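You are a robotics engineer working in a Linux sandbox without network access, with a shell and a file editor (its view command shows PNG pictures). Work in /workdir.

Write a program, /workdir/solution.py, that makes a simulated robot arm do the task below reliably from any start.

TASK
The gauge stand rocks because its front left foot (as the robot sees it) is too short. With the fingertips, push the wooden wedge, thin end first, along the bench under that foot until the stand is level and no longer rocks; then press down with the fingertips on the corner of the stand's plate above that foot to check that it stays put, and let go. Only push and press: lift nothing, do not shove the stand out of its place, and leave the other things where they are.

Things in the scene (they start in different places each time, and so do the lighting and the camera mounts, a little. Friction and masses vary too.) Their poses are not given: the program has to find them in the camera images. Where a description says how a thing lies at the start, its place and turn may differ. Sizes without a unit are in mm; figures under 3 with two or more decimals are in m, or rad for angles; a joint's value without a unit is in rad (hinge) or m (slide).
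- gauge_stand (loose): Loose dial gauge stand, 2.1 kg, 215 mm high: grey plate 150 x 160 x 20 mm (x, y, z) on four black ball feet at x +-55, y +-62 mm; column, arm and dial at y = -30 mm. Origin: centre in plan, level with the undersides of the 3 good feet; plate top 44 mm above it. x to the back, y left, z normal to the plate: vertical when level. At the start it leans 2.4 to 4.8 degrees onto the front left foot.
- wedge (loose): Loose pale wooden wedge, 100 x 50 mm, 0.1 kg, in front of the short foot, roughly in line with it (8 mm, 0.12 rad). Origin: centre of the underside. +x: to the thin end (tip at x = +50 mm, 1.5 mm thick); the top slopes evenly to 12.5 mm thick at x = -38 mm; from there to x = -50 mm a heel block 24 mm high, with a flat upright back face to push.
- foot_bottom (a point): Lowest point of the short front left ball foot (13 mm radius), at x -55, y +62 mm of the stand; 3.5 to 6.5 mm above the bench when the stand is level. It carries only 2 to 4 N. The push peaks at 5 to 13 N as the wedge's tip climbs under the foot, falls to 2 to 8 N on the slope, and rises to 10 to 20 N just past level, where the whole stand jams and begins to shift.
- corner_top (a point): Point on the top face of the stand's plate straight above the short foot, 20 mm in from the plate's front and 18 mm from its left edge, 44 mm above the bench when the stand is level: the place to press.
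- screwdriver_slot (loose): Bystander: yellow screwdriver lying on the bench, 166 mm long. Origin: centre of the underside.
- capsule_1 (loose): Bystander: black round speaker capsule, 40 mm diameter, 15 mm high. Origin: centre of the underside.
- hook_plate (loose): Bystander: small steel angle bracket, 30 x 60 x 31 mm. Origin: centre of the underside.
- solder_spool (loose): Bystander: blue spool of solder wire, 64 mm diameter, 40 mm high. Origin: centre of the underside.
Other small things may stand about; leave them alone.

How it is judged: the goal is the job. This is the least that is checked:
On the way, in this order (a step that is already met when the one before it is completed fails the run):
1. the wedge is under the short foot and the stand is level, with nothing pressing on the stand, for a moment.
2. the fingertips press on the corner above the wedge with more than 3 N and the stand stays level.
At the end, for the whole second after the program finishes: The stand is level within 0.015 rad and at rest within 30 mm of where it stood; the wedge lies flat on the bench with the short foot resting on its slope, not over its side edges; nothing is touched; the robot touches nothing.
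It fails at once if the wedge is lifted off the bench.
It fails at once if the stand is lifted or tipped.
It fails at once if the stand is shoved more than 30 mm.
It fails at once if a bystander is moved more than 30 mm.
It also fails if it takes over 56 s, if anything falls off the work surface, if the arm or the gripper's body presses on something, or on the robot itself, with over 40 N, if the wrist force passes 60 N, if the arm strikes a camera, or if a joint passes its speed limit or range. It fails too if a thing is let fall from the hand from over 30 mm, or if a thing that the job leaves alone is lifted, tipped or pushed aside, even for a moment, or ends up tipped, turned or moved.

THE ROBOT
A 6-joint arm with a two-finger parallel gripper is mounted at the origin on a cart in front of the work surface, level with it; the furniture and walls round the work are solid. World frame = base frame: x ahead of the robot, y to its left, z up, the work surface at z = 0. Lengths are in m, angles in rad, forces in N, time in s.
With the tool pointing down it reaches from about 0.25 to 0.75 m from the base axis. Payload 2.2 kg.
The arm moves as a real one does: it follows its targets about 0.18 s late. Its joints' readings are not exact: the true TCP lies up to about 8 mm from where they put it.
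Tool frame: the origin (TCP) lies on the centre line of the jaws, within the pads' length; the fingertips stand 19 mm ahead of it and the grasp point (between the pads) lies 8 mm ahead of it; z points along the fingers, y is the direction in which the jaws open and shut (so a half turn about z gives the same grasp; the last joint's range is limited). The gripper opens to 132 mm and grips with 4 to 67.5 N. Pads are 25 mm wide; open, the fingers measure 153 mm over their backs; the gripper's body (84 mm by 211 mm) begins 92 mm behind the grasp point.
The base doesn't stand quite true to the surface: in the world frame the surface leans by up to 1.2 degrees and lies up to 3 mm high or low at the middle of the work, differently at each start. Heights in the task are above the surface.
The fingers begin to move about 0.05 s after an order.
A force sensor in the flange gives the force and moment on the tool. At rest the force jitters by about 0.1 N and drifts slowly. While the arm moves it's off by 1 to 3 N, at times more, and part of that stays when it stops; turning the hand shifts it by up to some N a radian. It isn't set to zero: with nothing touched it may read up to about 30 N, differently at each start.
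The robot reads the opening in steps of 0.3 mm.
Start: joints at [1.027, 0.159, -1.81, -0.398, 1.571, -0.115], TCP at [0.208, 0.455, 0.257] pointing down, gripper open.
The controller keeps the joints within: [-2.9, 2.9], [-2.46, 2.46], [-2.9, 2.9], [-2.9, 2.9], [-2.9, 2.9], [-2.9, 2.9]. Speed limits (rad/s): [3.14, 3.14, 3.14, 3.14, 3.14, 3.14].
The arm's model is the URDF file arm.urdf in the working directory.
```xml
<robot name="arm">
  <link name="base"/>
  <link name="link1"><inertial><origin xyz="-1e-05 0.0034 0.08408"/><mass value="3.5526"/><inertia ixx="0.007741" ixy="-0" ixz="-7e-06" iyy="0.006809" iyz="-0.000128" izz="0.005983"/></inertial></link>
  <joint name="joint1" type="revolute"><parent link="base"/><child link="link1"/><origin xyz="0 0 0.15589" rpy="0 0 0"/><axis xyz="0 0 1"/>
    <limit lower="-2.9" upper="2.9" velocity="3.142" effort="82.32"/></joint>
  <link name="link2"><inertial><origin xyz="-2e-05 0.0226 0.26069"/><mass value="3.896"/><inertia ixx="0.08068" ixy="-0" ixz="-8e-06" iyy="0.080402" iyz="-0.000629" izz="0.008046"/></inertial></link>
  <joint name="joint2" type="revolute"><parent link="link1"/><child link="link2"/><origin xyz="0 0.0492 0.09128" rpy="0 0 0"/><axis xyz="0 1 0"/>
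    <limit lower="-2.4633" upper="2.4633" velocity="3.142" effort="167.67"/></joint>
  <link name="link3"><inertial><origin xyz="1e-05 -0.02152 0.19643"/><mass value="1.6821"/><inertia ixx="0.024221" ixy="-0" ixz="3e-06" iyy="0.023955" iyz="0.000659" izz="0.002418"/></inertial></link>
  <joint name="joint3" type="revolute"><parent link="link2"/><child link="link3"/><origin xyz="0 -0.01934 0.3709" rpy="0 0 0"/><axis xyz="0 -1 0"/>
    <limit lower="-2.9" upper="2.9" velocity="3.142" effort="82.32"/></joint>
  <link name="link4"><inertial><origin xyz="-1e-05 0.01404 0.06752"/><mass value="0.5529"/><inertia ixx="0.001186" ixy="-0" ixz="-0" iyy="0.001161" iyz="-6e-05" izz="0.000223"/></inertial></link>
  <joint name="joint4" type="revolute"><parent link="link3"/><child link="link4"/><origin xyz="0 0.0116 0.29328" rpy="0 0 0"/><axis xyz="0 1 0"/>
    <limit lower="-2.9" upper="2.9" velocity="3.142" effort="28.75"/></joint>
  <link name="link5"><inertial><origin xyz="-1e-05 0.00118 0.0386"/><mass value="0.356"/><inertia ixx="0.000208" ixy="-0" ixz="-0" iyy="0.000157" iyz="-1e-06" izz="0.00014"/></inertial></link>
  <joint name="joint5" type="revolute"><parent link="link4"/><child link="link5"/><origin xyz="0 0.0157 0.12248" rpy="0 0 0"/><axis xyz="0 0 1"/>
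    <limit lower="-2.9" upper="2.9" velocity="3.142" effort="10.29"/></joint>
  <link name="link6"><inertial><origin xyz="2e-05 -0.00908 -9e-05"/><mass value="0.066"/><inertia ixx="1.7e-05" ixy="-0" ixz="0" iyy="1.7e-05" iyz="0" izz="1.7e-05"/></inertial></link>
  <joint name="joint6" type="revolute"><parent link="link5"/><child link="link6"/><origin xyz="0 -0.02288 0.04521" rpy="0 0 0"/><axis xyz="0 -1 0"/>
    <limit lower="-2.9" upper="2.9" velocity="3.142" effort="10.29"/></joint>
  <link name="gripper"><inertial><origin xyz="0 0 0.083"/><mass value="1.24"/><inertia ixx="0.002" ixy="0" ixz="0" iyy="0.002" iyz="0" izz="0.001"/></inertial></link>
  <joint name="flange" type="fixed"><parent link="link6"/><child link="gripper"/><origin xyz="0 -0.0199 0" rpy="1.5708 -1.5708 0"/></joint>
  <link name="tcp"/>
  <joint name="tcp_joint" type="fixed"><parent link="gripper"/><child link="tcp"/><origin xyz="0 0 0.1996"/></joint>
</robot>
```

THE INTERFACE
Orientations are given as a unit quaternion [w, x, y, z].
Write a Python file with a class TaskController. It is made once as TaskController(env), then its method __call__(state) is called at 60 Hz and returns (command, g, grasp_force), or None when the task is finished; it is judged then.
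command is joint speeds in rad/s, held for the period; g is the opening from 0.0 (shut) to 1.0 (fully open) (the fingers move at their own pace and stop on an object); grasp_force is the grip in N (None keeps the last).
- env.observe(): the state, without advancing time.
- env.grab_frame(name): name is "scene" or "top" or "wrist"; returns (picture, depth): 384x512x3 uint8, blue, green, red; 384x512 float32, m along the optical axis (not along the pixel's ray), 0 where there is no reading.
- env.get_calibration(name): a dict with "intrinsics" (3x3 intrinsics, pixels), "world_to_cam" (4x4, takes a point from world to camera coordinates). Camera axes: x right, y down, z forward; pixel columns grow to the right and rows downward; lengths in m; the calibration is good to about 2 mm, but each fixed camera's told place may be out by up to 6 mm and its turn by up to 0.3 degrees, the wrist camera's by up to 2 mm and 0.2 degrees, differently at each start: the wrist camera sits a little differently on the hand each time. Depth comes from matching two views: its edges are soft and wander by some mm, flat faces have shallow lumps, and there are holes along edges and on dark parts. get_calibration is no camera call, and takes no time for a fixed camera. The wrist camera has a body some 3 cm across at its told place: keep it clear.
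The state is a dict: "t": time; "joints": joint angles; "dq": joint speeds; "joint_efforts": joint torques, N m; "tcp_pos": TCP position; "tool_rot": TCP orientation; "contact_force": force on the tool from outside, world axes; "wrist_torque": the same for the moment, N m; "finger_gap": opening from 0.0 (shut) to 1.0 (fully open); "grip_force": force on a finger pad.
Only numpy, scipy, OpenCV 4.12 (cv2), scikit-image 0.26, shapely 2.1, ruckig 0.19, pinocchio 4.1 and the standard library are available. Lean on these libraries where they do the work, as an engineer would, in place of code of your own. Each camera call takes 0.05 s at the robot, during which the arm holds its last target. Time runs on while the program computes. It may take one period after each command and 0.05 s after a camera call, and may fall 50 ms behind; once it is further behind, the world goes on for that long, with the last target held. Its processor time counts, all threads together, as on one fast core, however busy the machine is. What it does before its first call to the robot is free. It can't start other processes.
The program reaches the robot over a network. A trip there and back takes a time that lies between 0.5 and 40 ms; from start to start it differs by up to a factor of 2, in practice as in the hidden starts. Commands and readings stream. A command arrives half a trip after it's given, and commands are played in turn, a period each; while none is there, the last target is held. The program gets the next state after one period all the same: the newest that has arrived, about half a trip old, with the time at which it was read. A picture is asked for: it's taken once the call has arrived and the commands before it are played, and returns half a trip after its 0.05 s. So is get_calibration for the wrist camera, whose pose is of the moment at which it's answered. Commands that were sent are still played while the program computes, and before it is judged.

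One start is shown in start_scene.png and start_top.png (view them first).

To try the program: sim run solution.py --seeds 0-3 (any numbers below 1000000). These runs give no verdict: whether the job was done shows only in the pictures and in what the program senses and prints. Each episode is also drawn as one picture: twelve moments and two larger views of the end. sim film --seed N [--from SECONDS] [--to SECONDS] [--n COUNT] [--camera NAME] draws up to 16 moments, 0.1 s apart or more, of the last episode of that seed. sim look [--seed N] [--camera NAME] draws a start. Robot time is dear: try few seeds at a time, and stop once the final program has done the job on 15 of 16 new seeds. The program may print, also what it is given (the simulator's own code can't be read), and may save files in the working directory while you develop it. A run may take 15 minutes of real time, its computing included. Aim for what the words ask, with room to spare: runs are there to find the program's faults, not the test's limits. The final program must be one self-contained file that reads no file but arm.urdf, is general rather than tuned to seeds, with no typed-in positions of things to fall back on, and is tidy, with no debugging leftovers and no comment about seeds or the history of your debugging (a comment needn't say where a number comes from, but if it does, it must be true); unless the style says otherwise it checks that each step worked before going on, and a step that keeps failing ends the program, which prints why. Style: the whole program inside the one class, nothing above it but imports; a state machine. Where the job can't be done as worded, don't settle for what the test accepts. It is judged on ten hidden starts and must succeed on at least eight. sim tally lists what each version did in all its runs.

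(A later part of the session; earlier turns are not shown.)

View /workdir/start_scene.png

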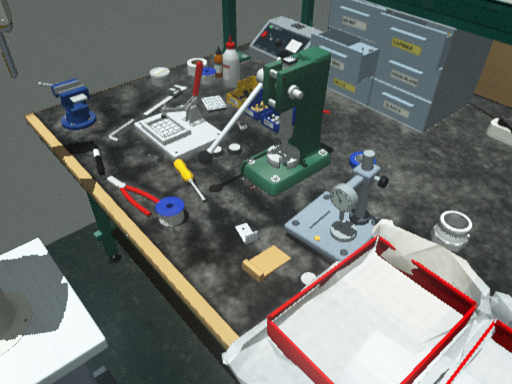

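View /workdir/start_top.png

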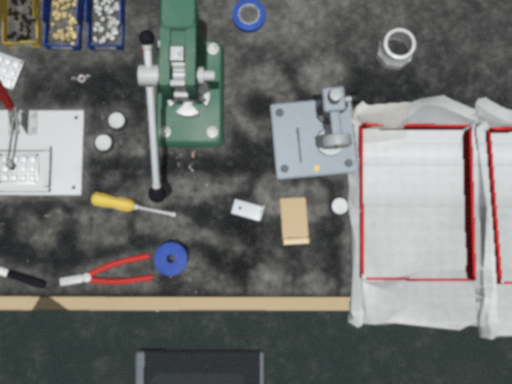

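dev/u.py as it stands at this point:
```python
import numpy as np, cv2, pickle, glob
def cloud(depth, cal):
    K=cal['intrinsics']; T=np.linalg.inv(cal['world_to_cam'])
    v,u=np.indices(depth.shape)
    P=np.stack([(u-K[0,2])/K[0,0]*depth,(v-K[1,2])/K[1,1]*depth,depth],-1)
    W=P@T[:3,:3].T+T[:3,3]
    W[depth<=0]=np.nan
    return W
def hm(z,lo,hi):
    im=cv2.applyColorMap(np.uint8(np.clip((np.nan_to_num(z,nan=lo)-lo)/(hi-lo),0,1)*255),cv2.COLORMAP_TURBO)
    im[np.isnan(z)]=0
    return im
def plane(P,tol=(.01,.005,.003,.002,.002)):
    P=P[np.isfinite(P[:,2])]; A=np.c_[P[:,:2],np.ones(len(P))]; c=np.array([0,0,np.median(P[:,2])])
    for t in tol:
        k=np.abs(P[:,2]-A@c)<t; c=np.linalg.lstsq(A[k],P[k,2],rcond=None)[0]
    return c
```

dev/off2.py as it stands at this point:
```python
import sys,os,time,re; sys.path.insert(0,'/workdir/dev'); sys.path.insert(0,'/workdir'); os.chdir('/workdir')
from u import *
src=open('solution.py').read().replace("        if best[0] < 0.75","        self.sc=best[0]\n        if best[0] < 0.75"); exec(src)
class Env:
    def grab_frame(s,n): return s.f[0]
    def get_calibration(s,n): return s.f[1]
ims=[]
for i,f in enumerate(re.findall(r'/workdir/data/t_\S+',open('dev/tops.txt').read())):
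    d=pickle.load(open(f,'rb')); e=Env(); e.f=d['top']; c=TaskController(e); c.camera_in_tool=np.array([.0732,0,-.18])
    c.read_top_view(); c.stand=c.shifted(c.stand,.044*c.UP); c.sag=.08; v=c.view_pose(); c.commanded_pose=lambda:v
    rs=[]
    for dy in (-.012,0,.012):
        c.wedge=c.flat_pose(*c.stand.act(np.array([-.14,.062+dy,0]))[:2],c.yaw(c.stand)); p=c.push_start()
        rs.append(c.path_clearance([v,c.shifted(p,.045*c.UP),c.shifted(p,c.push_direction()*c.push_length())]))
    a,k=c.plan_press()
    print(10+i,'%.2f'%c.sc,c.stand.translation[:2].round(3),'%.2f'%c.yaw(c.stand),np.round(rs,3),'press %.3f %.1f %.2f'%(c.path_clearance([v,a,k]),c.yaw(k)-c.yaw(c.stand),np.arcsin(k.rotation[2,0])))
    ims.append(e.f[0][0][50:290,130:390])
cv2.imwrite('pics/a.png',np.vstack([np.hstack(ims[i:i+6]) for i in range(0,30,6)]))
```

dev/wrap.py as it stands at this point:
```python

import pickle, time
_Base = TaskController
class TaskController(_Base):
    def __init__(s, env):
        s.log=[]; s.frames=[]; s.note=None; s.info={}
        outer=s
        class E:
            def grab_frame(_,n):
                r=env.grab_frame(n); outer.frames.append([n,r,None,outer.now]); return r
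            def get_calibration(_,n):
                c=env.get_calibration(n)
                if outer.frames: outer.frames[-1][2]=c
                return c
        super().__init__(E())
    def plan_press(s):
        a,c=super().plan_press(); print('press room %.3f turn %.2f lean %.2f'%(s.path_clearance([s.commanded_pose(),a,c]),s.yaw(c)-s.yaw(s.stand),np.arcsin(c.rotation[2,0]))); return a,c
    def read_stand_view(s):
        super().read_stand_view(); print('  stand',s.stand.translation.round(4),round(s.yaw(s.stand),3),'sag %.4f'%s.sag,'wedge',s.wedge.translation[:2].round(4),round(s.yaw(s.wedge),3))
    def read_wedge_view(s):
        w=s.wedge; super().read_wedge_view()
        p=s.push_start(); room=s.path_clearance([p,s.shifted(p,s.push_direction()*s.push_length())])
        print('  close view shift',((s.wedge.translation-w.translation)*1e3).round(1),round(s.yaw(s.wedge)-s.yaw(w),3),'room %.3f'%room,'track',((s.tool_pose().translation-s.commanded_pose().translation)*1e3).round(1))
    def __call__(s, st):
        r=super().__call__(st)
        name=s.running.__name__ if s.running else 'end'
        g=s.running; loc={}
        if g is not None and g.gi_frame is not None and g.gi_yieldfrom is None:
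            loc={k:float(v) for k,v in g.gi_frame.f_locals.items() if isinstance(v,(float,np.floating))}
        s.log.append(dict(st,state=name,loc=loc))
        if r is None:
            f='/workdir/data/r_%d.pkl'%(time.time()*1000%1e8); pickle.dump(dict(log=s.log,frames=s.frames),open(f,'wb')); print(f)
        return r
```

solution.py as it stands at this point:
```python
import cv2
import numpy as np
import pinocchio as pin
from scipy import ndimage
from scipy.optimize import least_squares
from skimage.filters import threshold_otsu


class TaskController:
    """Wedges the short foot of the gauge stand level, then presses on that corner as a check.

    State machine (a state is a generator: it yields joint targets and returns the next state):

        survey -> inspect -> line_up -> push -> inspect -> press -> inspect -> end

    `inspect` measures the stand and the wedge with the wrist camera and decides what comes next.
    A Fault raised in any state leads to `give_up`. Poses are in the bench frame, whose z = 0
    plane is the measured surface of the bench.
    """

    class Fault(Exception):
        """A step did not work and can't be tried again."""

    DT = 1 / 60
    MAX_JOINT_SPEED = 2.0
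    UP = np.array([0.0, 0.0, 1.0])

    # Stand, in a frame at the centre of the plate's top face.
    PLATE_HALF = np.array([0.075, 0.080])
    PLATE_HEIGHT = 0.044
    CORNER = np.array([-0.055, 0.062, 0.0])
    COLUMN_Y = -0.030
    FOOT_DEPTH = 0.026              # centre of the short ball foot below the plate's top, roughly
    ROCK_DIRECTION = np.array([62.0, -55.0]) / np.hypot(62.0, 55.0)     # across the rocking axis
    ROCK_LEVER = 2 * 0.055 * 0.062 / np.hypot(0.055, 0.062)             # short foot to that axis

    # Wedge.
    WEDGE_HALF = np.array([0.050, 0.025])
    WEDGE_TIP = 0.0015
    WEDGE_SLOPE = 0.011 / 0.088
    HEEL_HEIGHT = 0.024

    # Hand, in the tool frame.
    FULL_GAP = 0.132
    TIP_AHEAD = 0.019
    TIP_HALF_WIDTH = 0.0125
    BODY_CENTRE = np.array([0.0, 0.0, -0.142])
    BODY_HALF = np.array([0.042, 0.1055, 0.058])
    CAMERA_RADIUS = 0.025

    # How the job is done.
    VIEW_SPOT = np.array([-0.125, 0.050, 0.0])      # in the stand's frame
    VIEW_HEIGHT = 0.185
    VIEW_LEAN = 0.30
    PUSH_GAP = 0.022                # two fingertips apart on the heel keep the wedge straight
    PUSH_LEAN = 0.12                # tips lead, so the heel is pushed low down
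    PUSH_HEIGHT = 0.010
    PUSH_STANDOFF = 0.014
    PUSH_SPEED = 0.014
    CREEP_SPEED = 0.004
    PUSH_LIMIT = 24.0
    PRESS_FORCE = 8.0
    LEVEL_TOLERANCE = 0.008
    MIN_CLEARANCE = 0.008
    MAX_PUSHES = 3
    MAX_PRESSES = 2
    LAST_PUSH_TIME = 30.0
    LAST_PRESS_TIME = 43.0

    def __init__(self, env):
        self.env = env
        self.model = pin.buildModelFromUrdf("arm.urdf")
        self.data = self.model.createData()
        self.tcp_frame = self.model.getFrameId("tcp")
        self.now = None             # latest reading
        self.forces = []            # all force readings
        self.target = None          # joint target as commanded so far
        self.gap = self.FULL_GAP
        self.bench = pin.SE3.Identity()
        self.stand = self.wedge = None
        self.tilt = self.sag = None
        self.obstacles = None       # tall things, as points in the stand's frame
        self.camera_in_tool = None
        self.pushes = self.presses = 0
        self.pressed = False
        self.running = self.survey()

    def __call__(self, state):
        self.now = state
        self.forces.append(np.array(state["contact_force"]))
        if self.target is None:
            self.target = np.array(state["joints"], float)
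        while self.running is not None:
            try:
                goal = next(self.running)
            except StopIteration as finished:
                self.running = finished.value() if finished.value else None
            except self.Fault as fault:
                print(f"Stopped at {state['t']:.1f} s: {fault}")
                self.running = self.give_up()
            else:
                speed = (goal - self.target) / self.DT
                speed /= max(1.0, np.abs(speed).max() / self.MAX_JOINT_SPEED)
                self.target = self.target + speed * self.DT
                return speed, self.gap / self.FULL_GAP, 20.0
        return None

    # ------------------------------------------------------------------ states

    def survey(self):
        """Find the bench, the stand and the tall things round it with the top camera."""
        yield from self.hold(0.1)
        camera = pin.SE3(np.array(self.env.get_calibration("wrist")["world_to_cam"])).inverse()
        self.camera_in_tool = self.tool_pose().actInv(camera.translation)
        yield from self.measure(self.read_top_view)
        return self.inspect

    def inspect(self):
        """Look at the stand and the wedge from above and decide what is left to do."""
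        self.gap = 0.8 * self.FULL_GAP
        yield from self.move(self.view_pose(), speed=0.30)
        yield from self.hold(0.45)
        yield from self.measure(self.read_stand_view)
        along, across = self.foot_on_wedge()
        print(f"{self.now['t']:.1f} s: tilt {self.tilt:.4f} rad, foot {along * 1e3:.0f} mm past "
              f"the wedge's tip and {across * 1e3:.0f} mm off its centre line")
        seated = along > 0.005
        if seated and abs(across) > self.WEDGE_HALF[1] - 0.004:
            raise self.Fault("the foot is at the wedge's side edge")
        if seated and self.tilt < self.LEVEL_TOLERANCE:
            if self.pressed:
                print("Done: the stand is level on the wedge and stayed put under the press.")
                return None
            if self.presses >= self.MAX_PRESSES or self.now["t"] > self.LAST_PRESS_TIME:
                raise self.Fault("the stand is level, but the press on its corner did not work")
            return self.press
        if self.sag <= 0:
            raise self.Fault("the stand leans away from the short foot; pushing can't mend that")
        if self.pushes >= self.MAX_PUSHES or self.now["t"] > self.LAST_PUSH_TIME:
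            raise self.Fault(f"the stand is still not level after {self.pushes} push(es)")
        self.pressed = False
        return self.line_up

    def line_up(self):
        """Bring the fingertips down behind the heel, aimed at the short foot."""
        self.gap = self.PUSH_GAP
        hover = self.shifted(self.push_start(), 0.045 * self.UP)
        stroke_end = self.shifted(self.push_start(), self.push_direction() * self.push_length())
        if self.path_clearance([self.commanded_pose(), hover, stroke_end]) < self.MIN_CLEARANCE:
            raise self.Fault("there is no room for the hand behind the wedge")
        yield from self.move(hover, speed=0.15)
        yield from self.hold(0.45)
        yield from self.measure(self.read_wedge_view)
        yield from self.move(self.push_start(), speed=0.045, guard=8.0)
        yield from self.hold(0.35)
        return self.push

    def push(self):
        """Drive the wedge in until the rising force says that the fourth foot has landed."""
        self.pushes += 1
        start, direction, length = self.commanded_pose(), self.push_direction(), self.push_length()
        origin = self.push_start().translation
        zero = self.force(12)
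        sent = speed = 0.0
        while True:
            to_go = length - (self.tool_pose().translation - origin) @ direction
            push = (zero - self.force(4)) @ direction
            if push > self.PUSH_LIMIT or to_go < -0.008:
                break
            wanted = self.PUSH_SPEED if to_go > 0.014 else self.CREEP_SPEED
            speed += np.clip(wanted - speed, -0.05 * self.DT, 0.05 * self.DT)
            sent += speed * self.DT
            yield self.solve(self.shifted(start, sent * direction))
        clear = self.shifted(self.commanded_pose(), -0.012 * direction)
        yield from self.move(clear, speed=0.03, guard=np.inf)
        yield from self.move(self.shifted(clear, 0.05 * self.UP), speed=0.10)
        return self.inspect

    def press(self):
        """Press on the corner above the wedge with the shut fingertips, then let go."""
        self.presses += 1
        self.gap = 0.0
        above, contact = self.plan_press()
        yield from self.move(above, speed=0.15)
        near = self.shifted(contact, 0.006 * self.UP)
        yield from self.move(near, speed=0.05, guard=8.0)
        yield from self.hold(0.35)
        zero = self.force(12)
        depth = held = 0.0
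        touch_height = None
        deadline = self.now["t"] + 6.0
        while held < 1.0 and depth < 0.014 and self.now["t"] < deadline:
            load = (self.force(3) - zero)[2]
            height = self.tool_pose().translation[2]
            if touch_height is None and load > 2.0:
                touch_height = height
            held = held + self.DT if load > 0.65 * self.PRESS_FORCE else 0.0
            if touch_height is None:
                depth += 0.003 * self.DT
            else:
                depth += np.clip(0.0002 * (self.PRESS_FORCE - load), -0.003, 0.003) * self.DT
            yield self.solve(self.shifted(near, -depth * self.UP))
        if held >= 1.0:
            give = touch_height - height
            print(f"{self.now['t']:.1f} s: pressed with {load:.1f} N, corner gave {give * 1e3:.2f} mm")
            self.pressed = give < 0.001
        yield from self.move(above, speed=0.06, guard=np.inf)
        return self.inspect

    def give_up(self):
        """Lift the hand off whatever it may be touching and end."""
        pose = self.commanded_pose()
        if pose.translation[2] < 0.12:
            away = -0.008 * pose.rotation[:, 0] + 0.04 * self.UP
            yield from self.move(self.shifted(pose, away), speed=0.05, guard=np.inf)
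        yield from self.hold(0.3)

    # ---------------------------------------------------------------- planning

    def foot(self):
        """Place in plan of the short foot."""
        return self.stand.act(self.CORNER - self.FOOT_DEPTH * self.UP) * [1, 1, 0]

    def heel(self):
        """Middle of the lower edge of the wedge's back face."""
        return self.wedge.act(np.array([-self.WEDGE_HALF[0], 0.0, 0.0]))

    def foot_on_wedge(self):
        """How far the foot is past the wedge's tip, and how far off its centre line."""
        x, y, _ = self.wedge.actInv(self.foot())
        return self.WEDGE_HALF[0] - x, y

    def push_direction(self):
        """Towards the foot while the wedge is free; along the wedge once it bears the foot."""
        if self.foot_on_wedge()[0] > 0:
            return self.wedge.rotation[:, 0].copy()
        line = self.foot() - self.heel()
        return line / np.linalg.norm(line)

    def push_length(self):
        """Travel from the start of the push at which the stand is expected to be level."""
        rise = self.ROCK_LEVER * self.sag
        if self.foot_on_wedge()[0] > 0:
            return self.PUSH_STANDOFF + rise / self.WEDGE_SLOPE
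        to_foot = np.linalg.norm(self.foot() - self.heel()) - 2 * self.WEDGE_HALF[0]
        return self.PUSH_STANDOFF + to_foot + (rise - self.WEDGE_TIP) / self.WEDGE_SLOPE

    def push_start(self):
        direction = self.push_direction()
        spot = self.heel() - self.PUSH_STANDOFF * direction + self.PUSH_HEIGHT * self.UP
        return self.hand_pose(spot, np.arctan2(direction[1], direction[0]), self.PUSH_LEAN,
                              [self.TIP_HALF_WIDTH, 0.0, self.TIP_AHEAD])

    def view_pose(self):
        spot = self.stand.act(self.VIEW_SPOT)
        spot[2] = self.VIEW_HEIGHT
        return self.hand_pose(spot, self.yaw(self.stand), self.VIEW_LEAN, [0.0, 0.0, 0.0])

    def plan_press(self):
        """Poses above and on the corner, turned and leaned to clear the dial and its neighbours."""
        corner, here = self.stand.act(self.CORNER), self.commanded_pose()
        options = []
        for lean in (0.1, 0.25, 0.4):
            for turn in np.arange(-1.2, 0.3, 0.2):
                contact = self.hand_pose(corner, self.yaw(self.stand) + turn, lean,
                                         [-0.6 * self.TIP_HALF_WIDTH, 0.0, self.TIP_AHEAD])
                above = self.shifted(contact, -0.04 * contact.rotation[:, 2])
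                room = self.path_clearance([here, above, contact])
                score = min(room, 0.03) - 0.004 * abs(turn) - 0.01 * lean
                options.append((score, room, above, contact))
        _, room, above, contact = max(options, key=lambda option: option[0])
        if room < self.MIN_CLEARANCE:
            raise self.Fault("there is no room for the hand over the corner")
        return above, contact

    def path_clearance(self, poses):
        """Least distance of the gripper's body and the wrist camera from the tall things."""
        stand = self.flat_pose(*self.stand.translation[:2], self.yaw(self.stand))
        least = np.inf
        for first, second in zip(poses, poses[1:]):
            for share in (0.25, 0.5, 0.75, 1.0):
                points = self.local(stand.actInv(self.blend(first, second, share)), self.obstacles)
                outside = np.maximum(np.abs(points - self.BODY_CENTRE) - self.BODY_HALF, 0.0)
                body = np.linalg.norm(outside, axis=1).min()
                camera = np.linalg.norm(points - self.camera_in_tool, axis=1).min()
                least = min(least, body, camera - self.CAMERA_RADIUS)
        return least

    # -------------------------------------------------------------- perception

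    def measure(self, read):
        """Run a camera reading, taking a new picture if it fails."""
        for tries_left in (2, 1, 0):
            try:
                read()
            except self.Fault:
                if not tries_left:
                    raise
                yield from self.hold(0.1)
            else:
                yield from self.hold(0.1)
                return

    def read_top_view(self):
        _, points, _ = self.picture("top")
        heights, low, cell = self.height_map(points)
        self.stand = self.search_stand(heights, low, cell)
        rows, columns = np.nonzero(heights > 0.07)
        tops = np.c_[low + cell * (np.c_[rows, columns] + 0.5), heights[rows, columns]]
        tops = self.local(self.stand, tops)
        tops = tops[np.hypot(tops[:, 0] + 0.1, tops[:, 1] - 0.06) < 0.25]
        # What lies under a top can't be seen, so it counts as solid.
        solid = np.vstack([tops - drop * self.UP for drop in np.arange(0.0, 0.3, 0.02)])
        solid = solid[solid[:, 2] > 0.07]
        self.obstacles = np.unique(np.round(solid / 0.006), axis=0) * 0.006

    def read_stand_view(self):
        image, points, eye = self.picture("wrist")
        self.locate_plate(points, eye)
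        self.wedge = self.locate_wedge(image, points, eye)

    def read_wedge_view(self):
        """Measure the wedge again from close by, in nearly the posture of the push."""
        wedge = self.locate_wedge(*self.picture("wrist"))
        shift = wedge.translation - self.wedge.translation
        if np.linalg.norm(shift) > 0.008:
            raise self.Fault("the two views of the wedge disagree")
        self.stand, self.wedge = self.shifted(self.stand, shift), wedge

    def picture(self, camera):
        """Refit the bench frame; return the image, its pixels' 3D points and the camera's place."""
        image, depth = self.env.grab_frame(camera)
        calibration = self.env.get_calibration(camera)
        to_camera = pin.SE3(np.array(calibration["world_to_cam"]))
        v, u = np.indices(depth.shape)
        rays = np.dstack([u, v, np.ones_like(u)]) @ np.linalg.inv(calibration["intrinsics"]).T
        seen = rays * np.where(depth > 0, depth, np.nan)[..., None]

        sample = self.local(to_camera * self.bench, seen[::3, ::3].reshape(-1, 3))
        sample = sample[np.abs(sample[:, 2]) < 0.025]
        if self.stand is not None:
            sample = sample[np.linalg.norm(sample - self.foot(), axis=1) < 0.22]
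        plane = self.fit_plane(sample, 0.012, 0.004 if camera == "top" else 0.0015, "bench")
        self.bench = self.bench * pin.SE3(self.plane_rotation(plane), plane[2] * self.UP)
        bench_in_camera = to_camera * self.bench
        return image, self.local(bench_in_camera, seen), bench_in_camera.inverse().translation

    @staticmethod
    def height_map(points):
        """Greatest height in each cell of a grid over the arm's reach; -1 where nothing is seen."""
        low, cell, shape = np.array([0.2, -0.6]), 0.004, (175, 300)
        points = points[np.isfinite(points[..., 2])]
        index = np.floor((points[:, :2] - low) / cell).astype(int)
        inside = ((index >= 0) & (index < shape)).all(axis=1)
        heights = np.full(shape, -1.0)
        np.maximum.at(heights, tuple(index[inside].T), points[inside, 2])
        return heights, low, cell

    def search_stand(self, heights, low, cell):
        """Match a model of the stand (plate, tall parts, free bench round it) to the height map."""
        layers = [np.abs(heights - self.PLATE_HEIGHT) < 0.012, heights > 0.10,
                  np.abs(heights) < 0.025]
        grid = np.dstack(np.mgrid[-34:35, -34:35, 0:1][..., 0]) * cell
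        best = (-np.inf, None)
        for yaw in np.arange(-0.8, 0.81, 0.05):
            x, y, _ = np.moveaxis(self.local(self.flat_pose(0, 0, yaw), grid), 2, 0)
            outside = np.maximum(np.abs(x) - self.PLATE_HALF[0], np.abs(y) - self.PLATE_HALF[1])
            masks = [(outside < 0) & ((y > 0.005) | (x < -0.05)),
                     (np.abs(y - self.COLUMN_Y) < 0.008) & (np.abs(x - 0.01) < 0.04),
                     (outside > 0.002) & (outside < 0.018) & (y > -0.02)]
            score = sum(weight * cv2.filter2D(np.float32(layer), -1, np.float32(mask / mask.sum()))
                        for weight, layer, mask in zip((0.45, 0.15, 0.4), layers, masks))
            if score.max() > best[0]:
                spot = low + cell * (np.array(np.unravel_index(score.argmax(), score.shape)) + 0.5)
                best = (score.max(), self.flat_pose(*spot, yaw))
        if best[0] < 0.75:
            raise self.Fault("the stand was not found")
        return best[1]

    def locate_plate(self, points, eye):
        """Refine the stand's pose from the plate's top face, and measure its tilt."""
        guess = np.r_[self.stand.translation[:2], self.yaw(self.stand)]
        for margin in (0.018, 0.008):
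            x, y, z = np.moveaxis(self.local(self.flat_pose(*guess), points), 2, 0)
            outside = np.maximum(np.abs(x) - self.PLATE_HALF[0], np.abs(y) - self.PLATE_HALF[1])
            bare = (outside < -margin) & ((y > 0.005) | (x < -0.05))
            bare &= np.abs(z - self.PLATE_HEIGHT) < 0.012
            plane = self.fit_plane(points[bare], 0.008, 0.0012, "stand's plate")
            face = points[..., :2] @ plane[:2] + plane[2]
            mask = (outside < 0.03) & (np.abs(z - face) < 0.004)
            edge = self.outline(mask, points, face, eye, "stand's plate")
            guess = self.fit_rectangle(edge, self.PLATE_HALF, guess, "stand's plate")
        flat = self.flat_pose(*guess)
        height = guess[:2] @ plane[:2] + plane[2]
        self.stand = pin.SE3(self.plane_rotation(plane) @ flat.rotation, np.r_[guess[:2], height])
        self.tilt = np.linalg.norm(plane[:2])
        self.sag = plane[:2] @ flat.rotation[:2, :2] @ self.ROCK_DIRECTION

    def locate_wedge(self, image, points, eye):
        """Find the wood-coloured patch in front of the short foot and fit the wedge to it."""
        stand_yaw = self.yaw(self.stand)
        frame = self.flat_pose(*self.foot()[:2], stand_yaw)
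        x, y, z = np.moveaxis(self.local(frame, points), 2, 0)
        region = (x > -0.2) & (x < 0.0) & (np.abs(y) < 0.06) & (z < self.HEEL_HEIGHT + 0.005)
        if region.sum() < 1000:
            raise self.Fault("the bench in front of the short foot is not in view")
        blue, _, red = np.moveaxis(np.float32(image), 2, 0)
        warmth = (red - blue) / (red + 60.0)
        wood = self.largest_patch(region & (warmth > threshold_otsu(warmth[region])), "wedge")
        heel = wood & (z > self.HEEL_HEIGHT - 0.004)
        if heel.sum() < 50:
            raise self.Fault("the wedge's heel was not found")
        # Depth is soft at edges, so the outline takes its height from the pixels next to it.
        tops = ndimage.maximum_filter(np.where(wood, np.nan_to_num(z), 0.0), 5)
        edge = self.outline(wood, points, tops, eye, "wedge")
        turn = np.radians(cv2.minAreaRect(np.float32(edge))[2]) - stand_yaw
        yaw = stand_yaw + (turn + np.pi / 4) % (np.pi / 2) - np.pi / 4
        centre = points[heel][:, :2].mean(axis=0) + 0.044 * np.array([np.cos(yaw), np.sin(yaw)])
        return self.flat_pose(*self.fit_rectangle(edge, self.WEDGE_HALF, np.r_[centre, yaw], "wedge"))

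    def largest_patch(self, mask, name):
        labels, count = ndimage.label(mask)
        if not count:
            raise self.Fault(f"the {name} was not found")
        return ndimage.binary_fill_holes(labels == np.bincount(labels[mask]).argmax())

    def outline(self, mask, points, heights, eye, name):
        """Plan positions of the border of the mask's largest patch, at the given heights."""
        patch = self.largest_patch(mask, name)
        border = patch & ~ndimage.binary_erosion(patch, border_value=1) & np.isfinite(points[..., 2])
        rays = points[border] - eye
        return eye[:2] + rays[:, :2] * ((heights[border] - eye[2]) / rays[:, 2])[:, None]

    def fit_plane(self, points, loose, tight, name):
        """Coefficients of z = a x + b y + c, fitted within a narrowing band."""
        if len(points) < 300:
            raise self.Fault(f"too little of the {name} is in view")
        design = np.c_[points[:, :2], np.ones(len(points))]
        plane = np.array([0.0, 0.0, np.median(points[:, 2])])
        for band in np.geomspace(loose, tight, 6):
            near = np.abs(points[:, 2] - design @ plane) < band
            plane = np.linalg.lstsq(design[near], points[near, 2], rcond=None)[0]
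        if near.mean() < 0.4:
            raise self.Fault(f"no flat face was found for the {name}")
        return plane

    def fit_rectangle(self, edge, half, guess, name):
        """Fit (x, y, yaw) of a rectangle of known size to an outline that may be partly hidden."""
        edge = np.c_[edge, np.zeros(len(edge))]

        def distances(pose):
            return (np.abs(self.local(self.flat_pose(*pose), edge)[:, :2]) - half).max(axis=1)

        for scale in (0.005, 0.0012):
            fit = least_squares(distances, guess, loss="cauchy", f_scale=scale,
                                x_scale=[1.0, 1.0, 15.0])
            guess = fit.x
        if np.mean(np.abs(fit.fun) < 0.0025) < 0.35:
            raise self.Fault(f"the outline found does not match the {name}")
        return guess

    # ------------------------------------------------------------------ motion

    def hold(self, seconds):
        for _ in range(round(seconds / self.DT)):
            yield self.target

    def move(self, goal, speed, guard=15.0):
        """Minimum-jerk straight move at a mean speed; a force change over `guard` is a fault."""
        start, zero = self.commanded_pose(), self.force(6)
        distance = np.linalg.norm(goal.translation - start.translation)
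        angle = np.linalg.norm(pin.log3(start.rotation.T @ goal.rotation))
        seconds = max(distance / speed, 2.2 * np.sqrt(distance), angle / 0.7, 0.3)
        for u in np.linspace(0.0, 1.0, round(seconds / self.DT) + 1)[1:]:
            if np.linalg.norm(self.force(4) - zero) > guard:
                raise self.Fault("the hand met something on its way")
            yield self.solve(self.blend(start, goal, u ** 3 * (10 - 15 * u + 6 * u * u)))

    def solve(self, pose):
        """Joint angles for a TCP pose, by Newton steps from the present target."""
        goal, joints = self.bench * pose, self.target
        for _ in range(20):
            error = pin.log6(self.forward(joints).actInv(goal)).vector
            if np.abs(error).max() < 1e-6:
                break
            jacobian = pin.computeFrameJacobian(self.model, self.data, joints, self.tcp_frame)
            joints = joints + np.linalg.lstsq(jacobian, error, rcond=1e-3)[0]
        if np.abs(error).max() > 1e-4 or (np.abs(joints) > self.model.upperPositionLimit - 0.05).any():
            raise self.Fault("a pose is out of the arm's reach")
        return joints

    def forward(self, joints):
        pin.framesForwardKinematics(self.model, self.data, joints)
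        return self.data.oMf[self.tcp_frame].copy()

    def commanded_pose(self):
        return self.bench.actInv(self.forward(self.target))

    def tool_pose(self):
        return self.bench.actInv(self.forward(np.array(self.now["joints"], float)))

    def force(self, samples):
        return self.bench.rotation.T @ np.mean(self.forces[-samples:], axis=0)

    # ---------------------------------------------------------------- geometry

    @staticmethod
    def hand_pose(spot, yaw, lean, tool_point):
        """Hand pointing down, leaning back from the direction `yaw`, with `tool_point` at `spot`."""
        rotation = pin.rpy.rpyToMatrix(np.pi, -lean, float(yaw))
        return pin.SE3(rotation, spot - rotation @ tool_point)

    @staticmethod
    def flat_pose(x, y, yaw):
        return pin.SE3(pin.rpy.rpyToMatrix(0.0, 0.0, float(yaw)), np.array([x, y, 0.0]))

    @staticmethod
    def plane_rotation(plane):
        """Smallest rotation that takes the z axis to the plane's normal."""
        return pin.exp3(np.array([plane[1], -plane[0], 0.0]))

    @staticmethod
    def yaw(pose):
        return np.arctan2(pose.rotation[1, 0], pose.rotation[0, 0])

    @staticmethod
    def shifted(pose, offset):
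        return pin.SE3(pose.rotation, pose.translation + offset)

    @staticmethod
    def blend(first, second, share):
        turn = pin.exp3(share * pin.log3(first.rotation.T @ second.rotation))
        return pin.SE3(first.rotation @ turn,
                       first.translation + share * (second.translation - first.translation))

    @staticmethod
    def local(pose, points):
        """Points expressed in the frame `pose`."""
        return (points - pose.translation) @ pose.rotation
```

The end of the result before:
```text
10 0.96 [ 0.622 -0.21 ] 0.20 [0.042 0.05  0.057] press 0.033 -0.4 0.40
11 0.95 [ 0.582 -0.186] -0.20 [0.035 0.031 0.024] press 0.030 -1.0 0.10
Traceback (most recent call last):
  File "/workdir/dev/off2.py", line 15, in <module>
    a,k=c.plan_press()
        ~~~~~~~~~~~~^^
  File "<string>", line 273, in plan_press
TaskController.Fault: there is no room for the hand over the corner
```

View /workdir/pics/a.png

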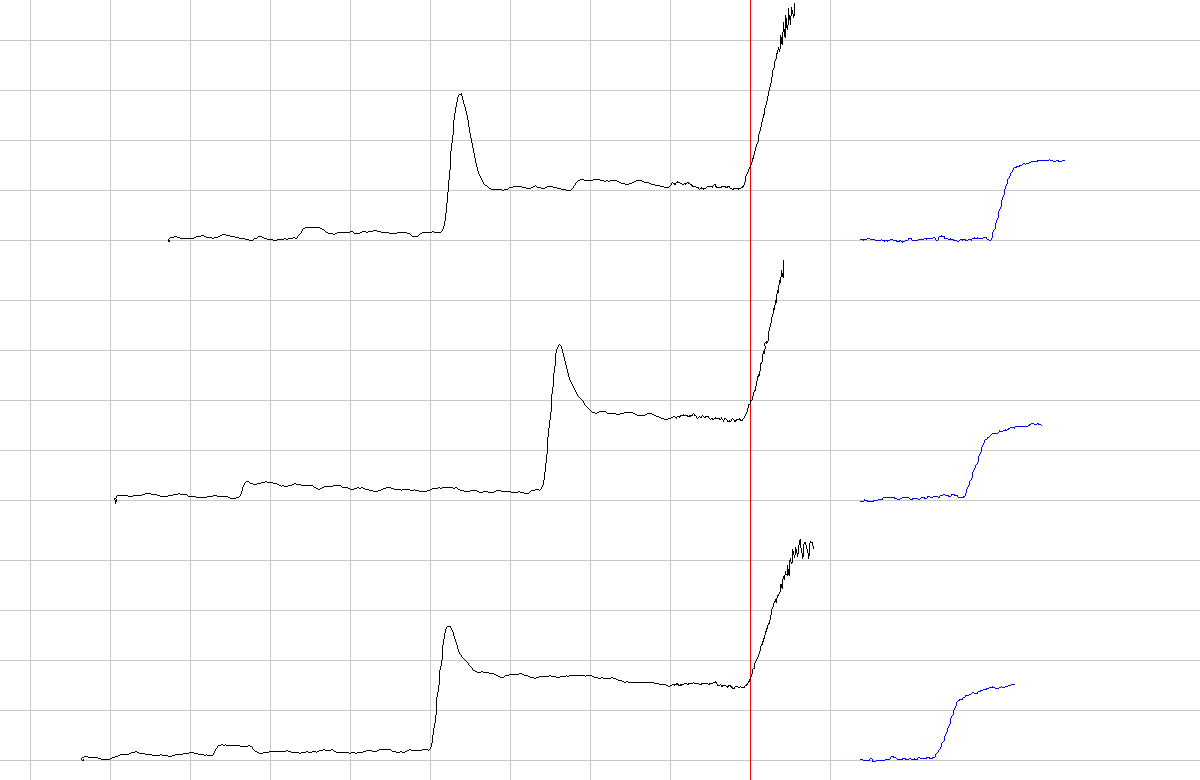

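```bash
cd /workdir; sed -i 's/c.read_top_view();/c.MIN_CLEARANCE=-1; c.read_top_view();/' dev/off2.py; cat >> dev/off2.py <<'E'
    
E
python - <<'E'
s=open('/workdir/dev/off2.py').read()
s=s.replace("    ims.append(e.f[0][0][50:290,130:390])","""    I=np.full((260,260),np.nan); O=c.obstacles[np.argsort(c.obstacles[:,2])]
    for x,y,z in O:
        r,q=int(100-x*600),int(170-y*600)
        if 2<=r<258 and 2<=q<258: I[r-2:r+2,q-2:q+2]=z
    I=hm(I,.05,.35); cv2.circle(I,(133,133),3,(255,255,255),-1); cv2.putText(I,str(10+i),(5,250),0,.6,(255,255,255))
    ims.append(np.vstack([e.f[0][0][50:260,130:390],I[:200]]))""").replace("ims[i:i+6]) for i in range(0,30,6)","ims[i:i+8]) for i in range(0,24,8)")
open('/workdir/dev/off2.py','w').write(s)
E
python dev/off2.py
```

View /workdir/pics/a.png

```text
10 0.96 [ 0.622 -0.21 ] 0.20 [0.042 0.05  0.057] press 0.033 -0.4 0.40
11 0.95 [ 0.582 -0.186] -0.20 [0.035 0.031 0.024] press 0.030 -1.0 0.10
12 0.95 [ 0.686 -0.202] -0.20 [0.039 0.025 0.014] press 0.000 -0.0 0.10
13 0.96 [ 0.666 -0.206] 0.15 [0.046 0.055 0.061] press 0.033 -0.4 0.40
14 0.94 [ 0.654 -0.198] 0.00 [0.047 0.055 0.056] press 0.024 -0.4 0.40
15 0.97 [ 0.606 -0.206] 0.35 [0.046 0.055 0.061] press 0.032 -0.4 0.40
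16 0.96 [ 0.65  -0.202] 0.00 [0.046 0.055 0.051] press 0.024 -0.4 0.40
17 0.95 [ 0.678 -0.194] 0.35 [0.041 0.049 0.057] press 0.031 -0.4 0.40
18 0.96 [ 0.602 -0.198] 0.10 [0.036 0.044 0.052] press 0.031 -0.4 0.40
19 0.94 [ 0.658 -0.178] -0.15 [0.029 0.019 0.009] press 0.017 -0.2 0.40
20 0.96 [ 0.602 -0.218] 0.40 [0.04  0.05  0.058] press 0.033 -0.4 0.40
21 0.97 [ 0.646 -0.194] 0.25 [0.047 0.055 0.062] press 0.035 -0.4 0.40
22 0.98 [ 0.646 -0.246] 0.15 [0.046 0.055 0.063] press 0.032 -0.6 0.25
23 0.95 [ 0.658 -0.214] 0.30 [0.042 0.05  0.056] press 0.030 -0.4 0.40
24 0.96 [ 0.618 -0.218] 0.35 [0.046 0.055 0.062] press 0.031 -0.4 0.40
25 0.94 [ 0.65  -0.186] 0.00 [0.046 0.043 0.035] press 0.022 -0.2 0.40
26 0.95 [ 0.642 -0.186] 0.05 [0.046 0.055 0.047] press 0.033 -0.4 0.40
27 0.96 [ 0.65 -0.21] 0.30 [0.041 0.049 0.056] press 0.030 -0.4 0.40
28 0.96 [ 0.578 -0.182] 0.35 [0.04  0.049 0.055] press 0.035 -0.6 0.40
29 0.96 [ 0.646 -0.194] 0.00 [0.046 0.055 0.047] press 0.027 -0.4 0.40
30 0.97 [ 0.65  -0.226] 0.20 [0.042 0.05  0.057] press 0.031 -0.4 0.40
31 0.95 [ 0.61  -0.202] 0.30 [0.041 0.049 0.056] press 0.031 -0.4 0.40
32 0.95 [ 0.622 -0.218] 0.00 [0.046 0.055 0.061] press 0.033 -0.4 0.40
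33 0.95 [ 0.646 -0.198] -0.10 [0.042 0.043 0.032] press 0.019 -0.2 0.40
34 0.95 [ 0.594 -0.21 ] 0.20 [0.046 0.055 0.062] press 0.036 -0.4 0.40
35 0.96 [ 0.67  -0.206] 0.40 [0.04  0.049 0.057] press 0.029 -1.0 0.10
36 0.96 [ 0.65  -0.214] 0.35 [0.042 0.05  0.058] press 0.031 -0.4 0.40
37 0.93 [ 0.626 -0.206] 0.00 [0.041 0.049 0.056] press 0.029 -0.4 0.40
38 0.98 [ 0.646 -0.21 ] 0.30 [0.041 0.05  0.057] press 0.033 -0.4 0.40
39 0.93 [ 0.618 -0.178] 0.00 [0.042 0.037 0.032] press 0.027 -0.6 0.25
```

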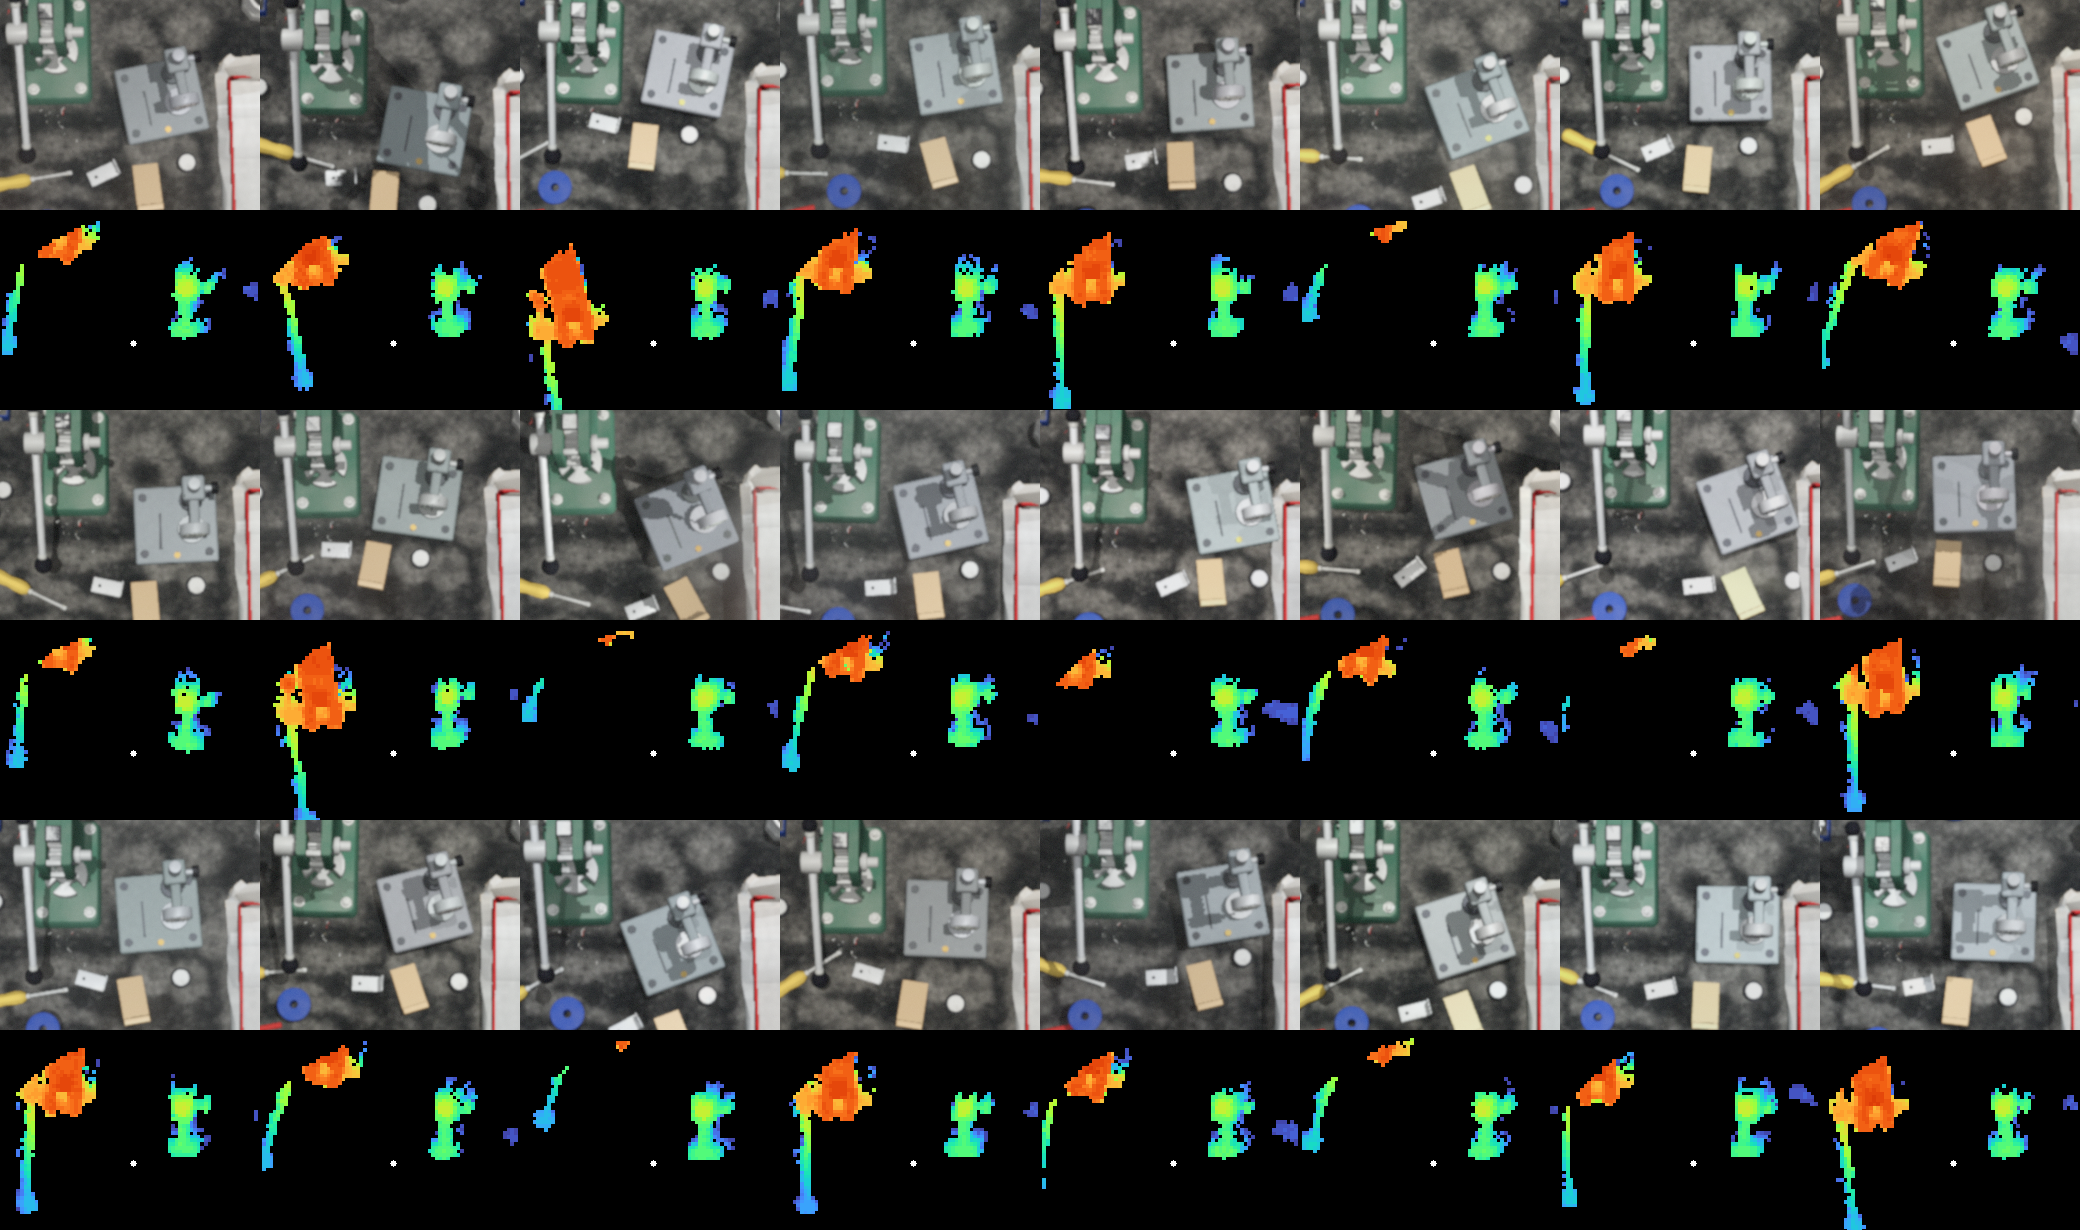

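```bash
cd /workdir; python - <<'E'
s=open('solution.py').read()
def rep(a,b):
    global s
    assert s.count(a)==1,a
    s=s.replace(a,b)
def between(a,b,new):
    global s
    i=s.index(a); j=s.index(b,i); s=s[:i]+new+s[j:]
rep('''    TIP_HALF_WIDTH = 0.0125
''','''    TIP_HALF = np.array([0.0125, 0.008])    # end face of the two fingertips when shut
''')
between("    PUSH_SPEED =","    PRESS_FORCE",'''    FREE_SPEED = 0.016              # until the wedge's tip is near the foot
    CLIMB_SPEED = 0.008
    CREEP_SPEED = 0.004             # over the last millimetres
    JAM_RISE = 3.0                  # rise of the push above its value on the slope
    JAM_WINDOW = (-0.008, 0.004)    # travel still to go within which the jam is expected
    PUSH_LIMIT = 24.0
''')
rep('''    MIN_CLEARANCE = 0.008
''','''    GOOD_CLEARANCE = 0.025
    MIN_CLEARANCE = 0.008
''')
rep('''        self.camera_in_tool = None
''','''        self.camera_in_tool = None
        self.push_roll = 0.0
''')
between('''        hover = self.shifted(self.push_start()''','''        yield from self.hold(0.45)''','''        self.push_roll = self.roomiest((0.0, 0.08, 0.16), self.push_path, "behind the wedge")
        hover, _ = self.push_path(self.push_roll)
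        yield from self.move(hover, speed=0.15)
''')
rep("self.move(self.push_start(), speed=0.045","self.move(self.push_start(self.push_roll), speed=0.045")
between('''        origin = self.push_start().translation''','''            speed += np.clip''','''        origin = self.push_start(self.push_roll).translation
        climb = self.ROCK_LEVER * self.sag / self.WEDGE_SLOPE
        zero = self.force(12)
        sent = speed = 0.0
        on_slope = np.inf
        deadline = self.now["t"] + 16.0
        while True:
            to_go = length - (self.tool_pose().translation - origin) @ direction
            push = (zero - self.force(4)) @ direction
            if to_go < self.JAM_WINDOW[1]:
                on_slope = min(on_slope, push)
            jammed = push > on_slope + self.JAM_RISE
            if (jammed or push > self.PUSH_LIMIT or to_go < self.JAM_WINDOW[0]
                    or self.now["t"] > deadline):
                break
            wanted = (self.FREE_SPEED if to_go > climb + 0.004 else
                      self.CLIMB_SPEED if to_go > 0.007 else self.CREEP_SPEED)
''')
rep('''        clear = self.shifted(self.commanded_pose(), -0.012''','''        print(f"{self.now['t']:.1f} s: push ended {'at' if jammed else 'without'} the jam, "
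              f"{push:.1f} N, {-to_go * 1e3:+.1f} mm from the expected place")
        clear = self.shifted(self.commanded_pose(), -0.012''')
rep('''        above, contact = self.plan_press()
''','''        posture = self.roomiest(self.press_postures(), self.press_path, "over the corner")
        above, contact = self.press_path(posture)
''')
between("    def push_start(self):","    def path_clearance",'''    def push_start(self, roll):
        """Front edges of the fingertips just behind the heel, the lower one at PUSH_HEIGHT."""
        direction = self.push_direction()
        height = self.PUSH_HEIGHT + roll * (self.PUSH_GAP / 2 + self.TIP_HALF[1])
        rotation = self.hand_rotation(np.arctan2(direction[1], direction[0]), self.PUSH_LEAN, roll)
        spot = self.heel() - self.PUSH_STANDOFF * direction + height * self.UP
        return pin.SE3(rotation, spot - rotation @ [self.TIP_HALF[0], 0.0, self.TIP_AHEAD])

    def push_path(self, roll):
        """Poses above the start of the push and at its expected end."""
        start = self.push_start(roll)
        return (self.shifted(start, 0.045 * self.UP),
                self.shifted(start, self.push_length() * self.push_direction()))

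    def view_pose(self):
        spot = self.stand.act(self.VIEW_SPOT)
        spot[2] = self.VIEW_HEIGHT
        return pin.SE3(self.hand_rotation(self.yaw(self.stand), self.VIEW_LEAN), spot)

    @staticmethod
    def press_postures():
        """(lean, roll, spin) of the hand for the press, the most upright and least turned first."""
        postures = [(lean, roll, spin) for lean in (0.1, 0.25, 0.4, 0.55)
                    for roll in (0.0, -0.15, 0.15) for spin in np.arange(-1.5, 1.6, 0.25)]
        return sorted(postures, key=lambda posture: np.abs(posture) @ [1.0, 1.5, 0.3])

    def press_path(self, posture):
        """Poses above the corner and with the lowest part of the fingertips on it."""
        rotation = self.hand_rotation(self.yaw(self.stand), *posture)
        lowest = np.r_[self.TIP_HALF * np.clip(-10 * rotation[2, :2], -0.7, 0.7), self.TIP_AHEAD]
        contact = pin.SE3(rotation, self.stand.act(self.CORNER) - rotation @ lowest)
        return self.shifted(contact, -0.04 * rotation[:, 2]), contact

    def roomiest(self, postures, path, where):
        """The first posture whose path has room to spare, or else the one with the most room."""
        here, rooms = self.commanded_pose(), []
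        for posture in postures:
            rooms.append(self.path_clearance([here, *path(posture)]))
            if rooms[-1] > self.GOOD_CLEARANCE:
                break
        if max(rooms) < self.MIN_CLEARANCE:
            raise self.Fault(f"there is no room for the hand {where}")
        return postures[np.argmax(rooms)]

''')
between("    def hand_pose(","    @staticmethod\n    def flat_pose",'''    def hand_rotation(yaw, lean, roll=0.0, spin=0.0):
        """Fingers down, facing `yaw`, leaning back and to the right, spun about their own axis."""
        return (pin.rpy.rpyToMatrix(np.pi + roll, -lean, float(yaw))
                @ pin.rpy.rpyToMatrix(0.0, 0.0, float(spin)))

''')
open('solution.py','w').write(s)

s=open('dev/wrap.py').read()
between("    def plan_press","    def read_stand_view",'''    def roomiest(s,ps,path,where):
        p=super().roomiest(ps,path,where); print('  posture',where,np.round(p,2),'room %.3f'%s.path_clearance([s.commanded_pose(),*path(p)])); return p
''')
between("        p=s.push_start()","        print('  close","")
rep("'room %.3f'%room,'track'","'track'")
open('dev/wrap.py','w').write(s)
E
cat > dev/off2.py <<'E'
import sys,os,time,re; sys.path.insert(0,'/workdir/dev'); sys.path.insert(0,'/workdir'); os.chdir('/workdir')
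from u import *
exec(open('solution.py').read())
class Env:
    def grab_frame(s,n): return s.f[0]
    def get_calibration(s,n): return s.f[1]
for i,f in enumerate(re.findall(r'/workdir/data/t_\S+',open('dev/tops.txt').read())):
    d=pickle.load(open(f,'rb')); e=Env(); e.f=d['top']; c=TaskController(e); c.camera_in_tool=np.array([.0732,0,-.18])
    c.read_top_view(); c.target=np.array([1.027, 0.159, -1.81, -0.398, 1.571, -0.115]); s0=c.commanded_pose()
    v=c.view_pose(); tr=c.path_clearance([c.blend(s0,v,u) for u in np.linspace(0,1,8)])
    c.stand=c.shifted(c.stand,.044*c.UP); c.sag=.08;  c.commanded_pose=lambda:v
    rs=[]
    for dy in (0,.012):
        c.wedge=c.flat_pose(*c.stand.act(np.array([-.14,.062+dy,0]))[:2],c.yaw(c.stand)); r=c.roomiest((0,.08,.16),c.push_path,'')
        rs+=[r,c.path_clearance([v,*c.push_path(r)])]
    t=time.time(); p=c.roomiest(c.press_postures(),c.press_path,''); t=time.time()-t
    a,k=c.press_path(p)
    for g0,g1 in ((s0,v),(v,a),(a,k)):
        for u in np.linspace(0,1,30): c.target=c.solve(c.blend(g0,g1,u))
    print(10+i,'transit %.3f'%tr,np.round(rs,3),'press %.3f'%c.path_clearance([v,a,k]),np.round(p,2),'%.2fs'%t,c.target.round(2))
E
python dev/off2.py
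```

```text
10 transit 0.122 [0.    0.05  0.    0.057] press 0.028 [0.25 0.   1.  ] 0.06s [-0.44  0.7  -1.98 -1.29  1.72  0.37]
11 transit 0.124 [0.    0.031 0.08  0.032] press 0.030 [0.1 0.  1. ] 0.03s [-0.32  0.65 -2.   -1.18  1.57  0.88]
12 transit 0.060 [0.08  0.035 0.16  0.035] press 0.027 [ 0.55  0.   -1.5 ] 0.42s [-0.3   0.93 -1.94 -1.86  1.62 -1.59]
13 transit 0.124 [0.    0.055 0.    0.061] press 0.028 [0.25 0.   1.  ] 0.10s [-0.39  0.74 -1.83 -1.21  1.7   0.47]
14 transit 0.123 [0.    0.055 0.    0.056] press 0.027 [0.25 0.   1.  ] 0.11s [-0.35  0.75 -1.89 -1.31  1.65  0.66]
15 transit 0.122 [0.    0.055 0.    0.061] press 0.028 [0.4 0.  0.5] 0.05s [-0.54  0.73 -2.15 -1.55  1.89 -0.35]
16 transit 0.122 [0.    0.055 0.    0.051] press 0.026 [0.25 0.   1.  ] 0.11s [-0.36  0.72 -1.89 -1.28  1.65  0.65]
17 transit 0.121 [0.    0.049 0.    0.057] press 0.030 [0.4 0.  0.5] 0.11s [-0.45  0.78 -1.91 -1.4   1.87 -0.26]
18 transit 0.119 [0.    0.044 0.    0.052] press 0.026 [0.25 0.   1.  ] 0.06s [-0.42  0.68 -2.09 -1.43  1.7   0.5 ]
19 transit 0.098 [0.08  0.031 0.16  0.031] press 0.032 [0.55 0.   0.25] 0.20s [-0.3   0.91 -2.05 -1.94  1.66  0.13]
20 transit 0.122 [0.    0.05  0.    0.058] press 0.025 [0.25 0.   0.75] 0.03s [-0.51  0.63 -2.06 -1.29  1.76 -0.15]
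21 transit 0.122 [0.    0.055 0.    0.062] press 0.025 [ 0.1  -0.15  0.75] 0.07s [-0.32  0.7  -1.87 -1.15  1.49  0.18]
22 transit 0.122 [0.    0.055 0.    0.063] press 0.028 [0.1  0.   1.25] 0.03s [-0.43  0.73 -1.74 -0.98  1.62  0.67]
23 transit 0.124 [0.    0.05  0.    0.056] press 0.028 [0.4 0.  0.5] 0.08s [-0.48  0.76 -1.98 -1.47  1.84 -0.24]
24 transit 0.119 [0.    0.055 0.    0.062] press 0.029 [0.4 0.  0.5] 0.04s [-0.55  0.72 -2.1  -1.5   1.9  -0.36]
25 transit 0.119 [0.    0.043 0.    0.035] press 0.031 [0.4  0.   0.75] 0.16s [-0.35  0.79 -2.01 -1.59  1.69  0.42]
26 transit 0.127 [0.    0.055 0.    0.047] press 0.026 [0.25 0.   1.  ] 0.11s [-0.35  0.73 -1.94 -1.33  1.66  0.61]
27 transit 0.121 [0.    0.049 0.    0.056] press 0.027 [0.25 0.   1.  ] 0.07s [-0.45  0.71 -1.9  -1.23  1.75  0.27]
28 transit 0.121 [0.    0.049 0.    0.055] press 0.028 [0.4  0.   0.75] 0.05s [-0.53  0.67 -2.28 -1.65  1.88 -0.08]
29 transit 0.124 [0.    0.055 0.    0.047] press 0.030 [0.4 0.  0.5] 0.11s [-0.36  0.8  -2.03 -1.64  1.69  0.16]
30 transit 0.119 [0.    0.05  0.    0.057] press 0.030 [0.4 0.  0.5] 0.08s [-0.48  0.81 -2.   -1.57  1.81 -0.14]
31 transit 0.122 [0.    0.049 0.    0.056] press 0.028 [0.4 0.  0.5] 0.05s [-0.52  0.72 -2.16 -1.61  1.87 -0.27]
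32 transit 0.124 [0.    0.055 0.    0.061] press 0.026 [0.1  0.   1.25] 0.04s [-0.38  0.68 -1.86 -1.07  1.61  0.87]
33 transit 0.113 [0.    0.043 0.    0.032] press 0.029 [0.4 0.  0.5] 0.12s [-0.34  0.79 -2.   -1.59  1.65  0.28]
34 transit 0.124 [0.    0.055 0.    0.062] press 0.025 [0.25 0.   0.75] 0.03s [-0.46  0.65 -2.09 -1.37  1.72  0.1 ]
35 transit 0.122 [0.    0.049 0.    0.057] press 0.025 [0.1 0.  1. ] 0.03s [-0.4   0.74 -1.7  -0.93  1.65  0.21]
36 transit 0.119 [0.    0.05  0.    0.058] press 0.029 [0.4 0.  0.5] 0.08s [-0.5   0.75 -1.98 -1.42  1.86 -0.31]
37 transit 0.119 [0.    0.049 0.    0.056] press 0.025 [0.4 0.  0.5] 0.08s [-0.4   0.77 -2.09 -1.66  1.71  0.13]
38 transit 0.122 [0.    0.05  0.    0.057] press 0.027 [0.25 0.   1.  ] 0.07s [-0.44  0.72 -1.93 -1.28  1.73  0.27]
39 transit 0.119 [0.    0.037 0.    0.032] press 0.025 [0.25 0.   0.75] 0.06s [-0.34  0.7  -2.04 -1.41  1.67  0.42]
```

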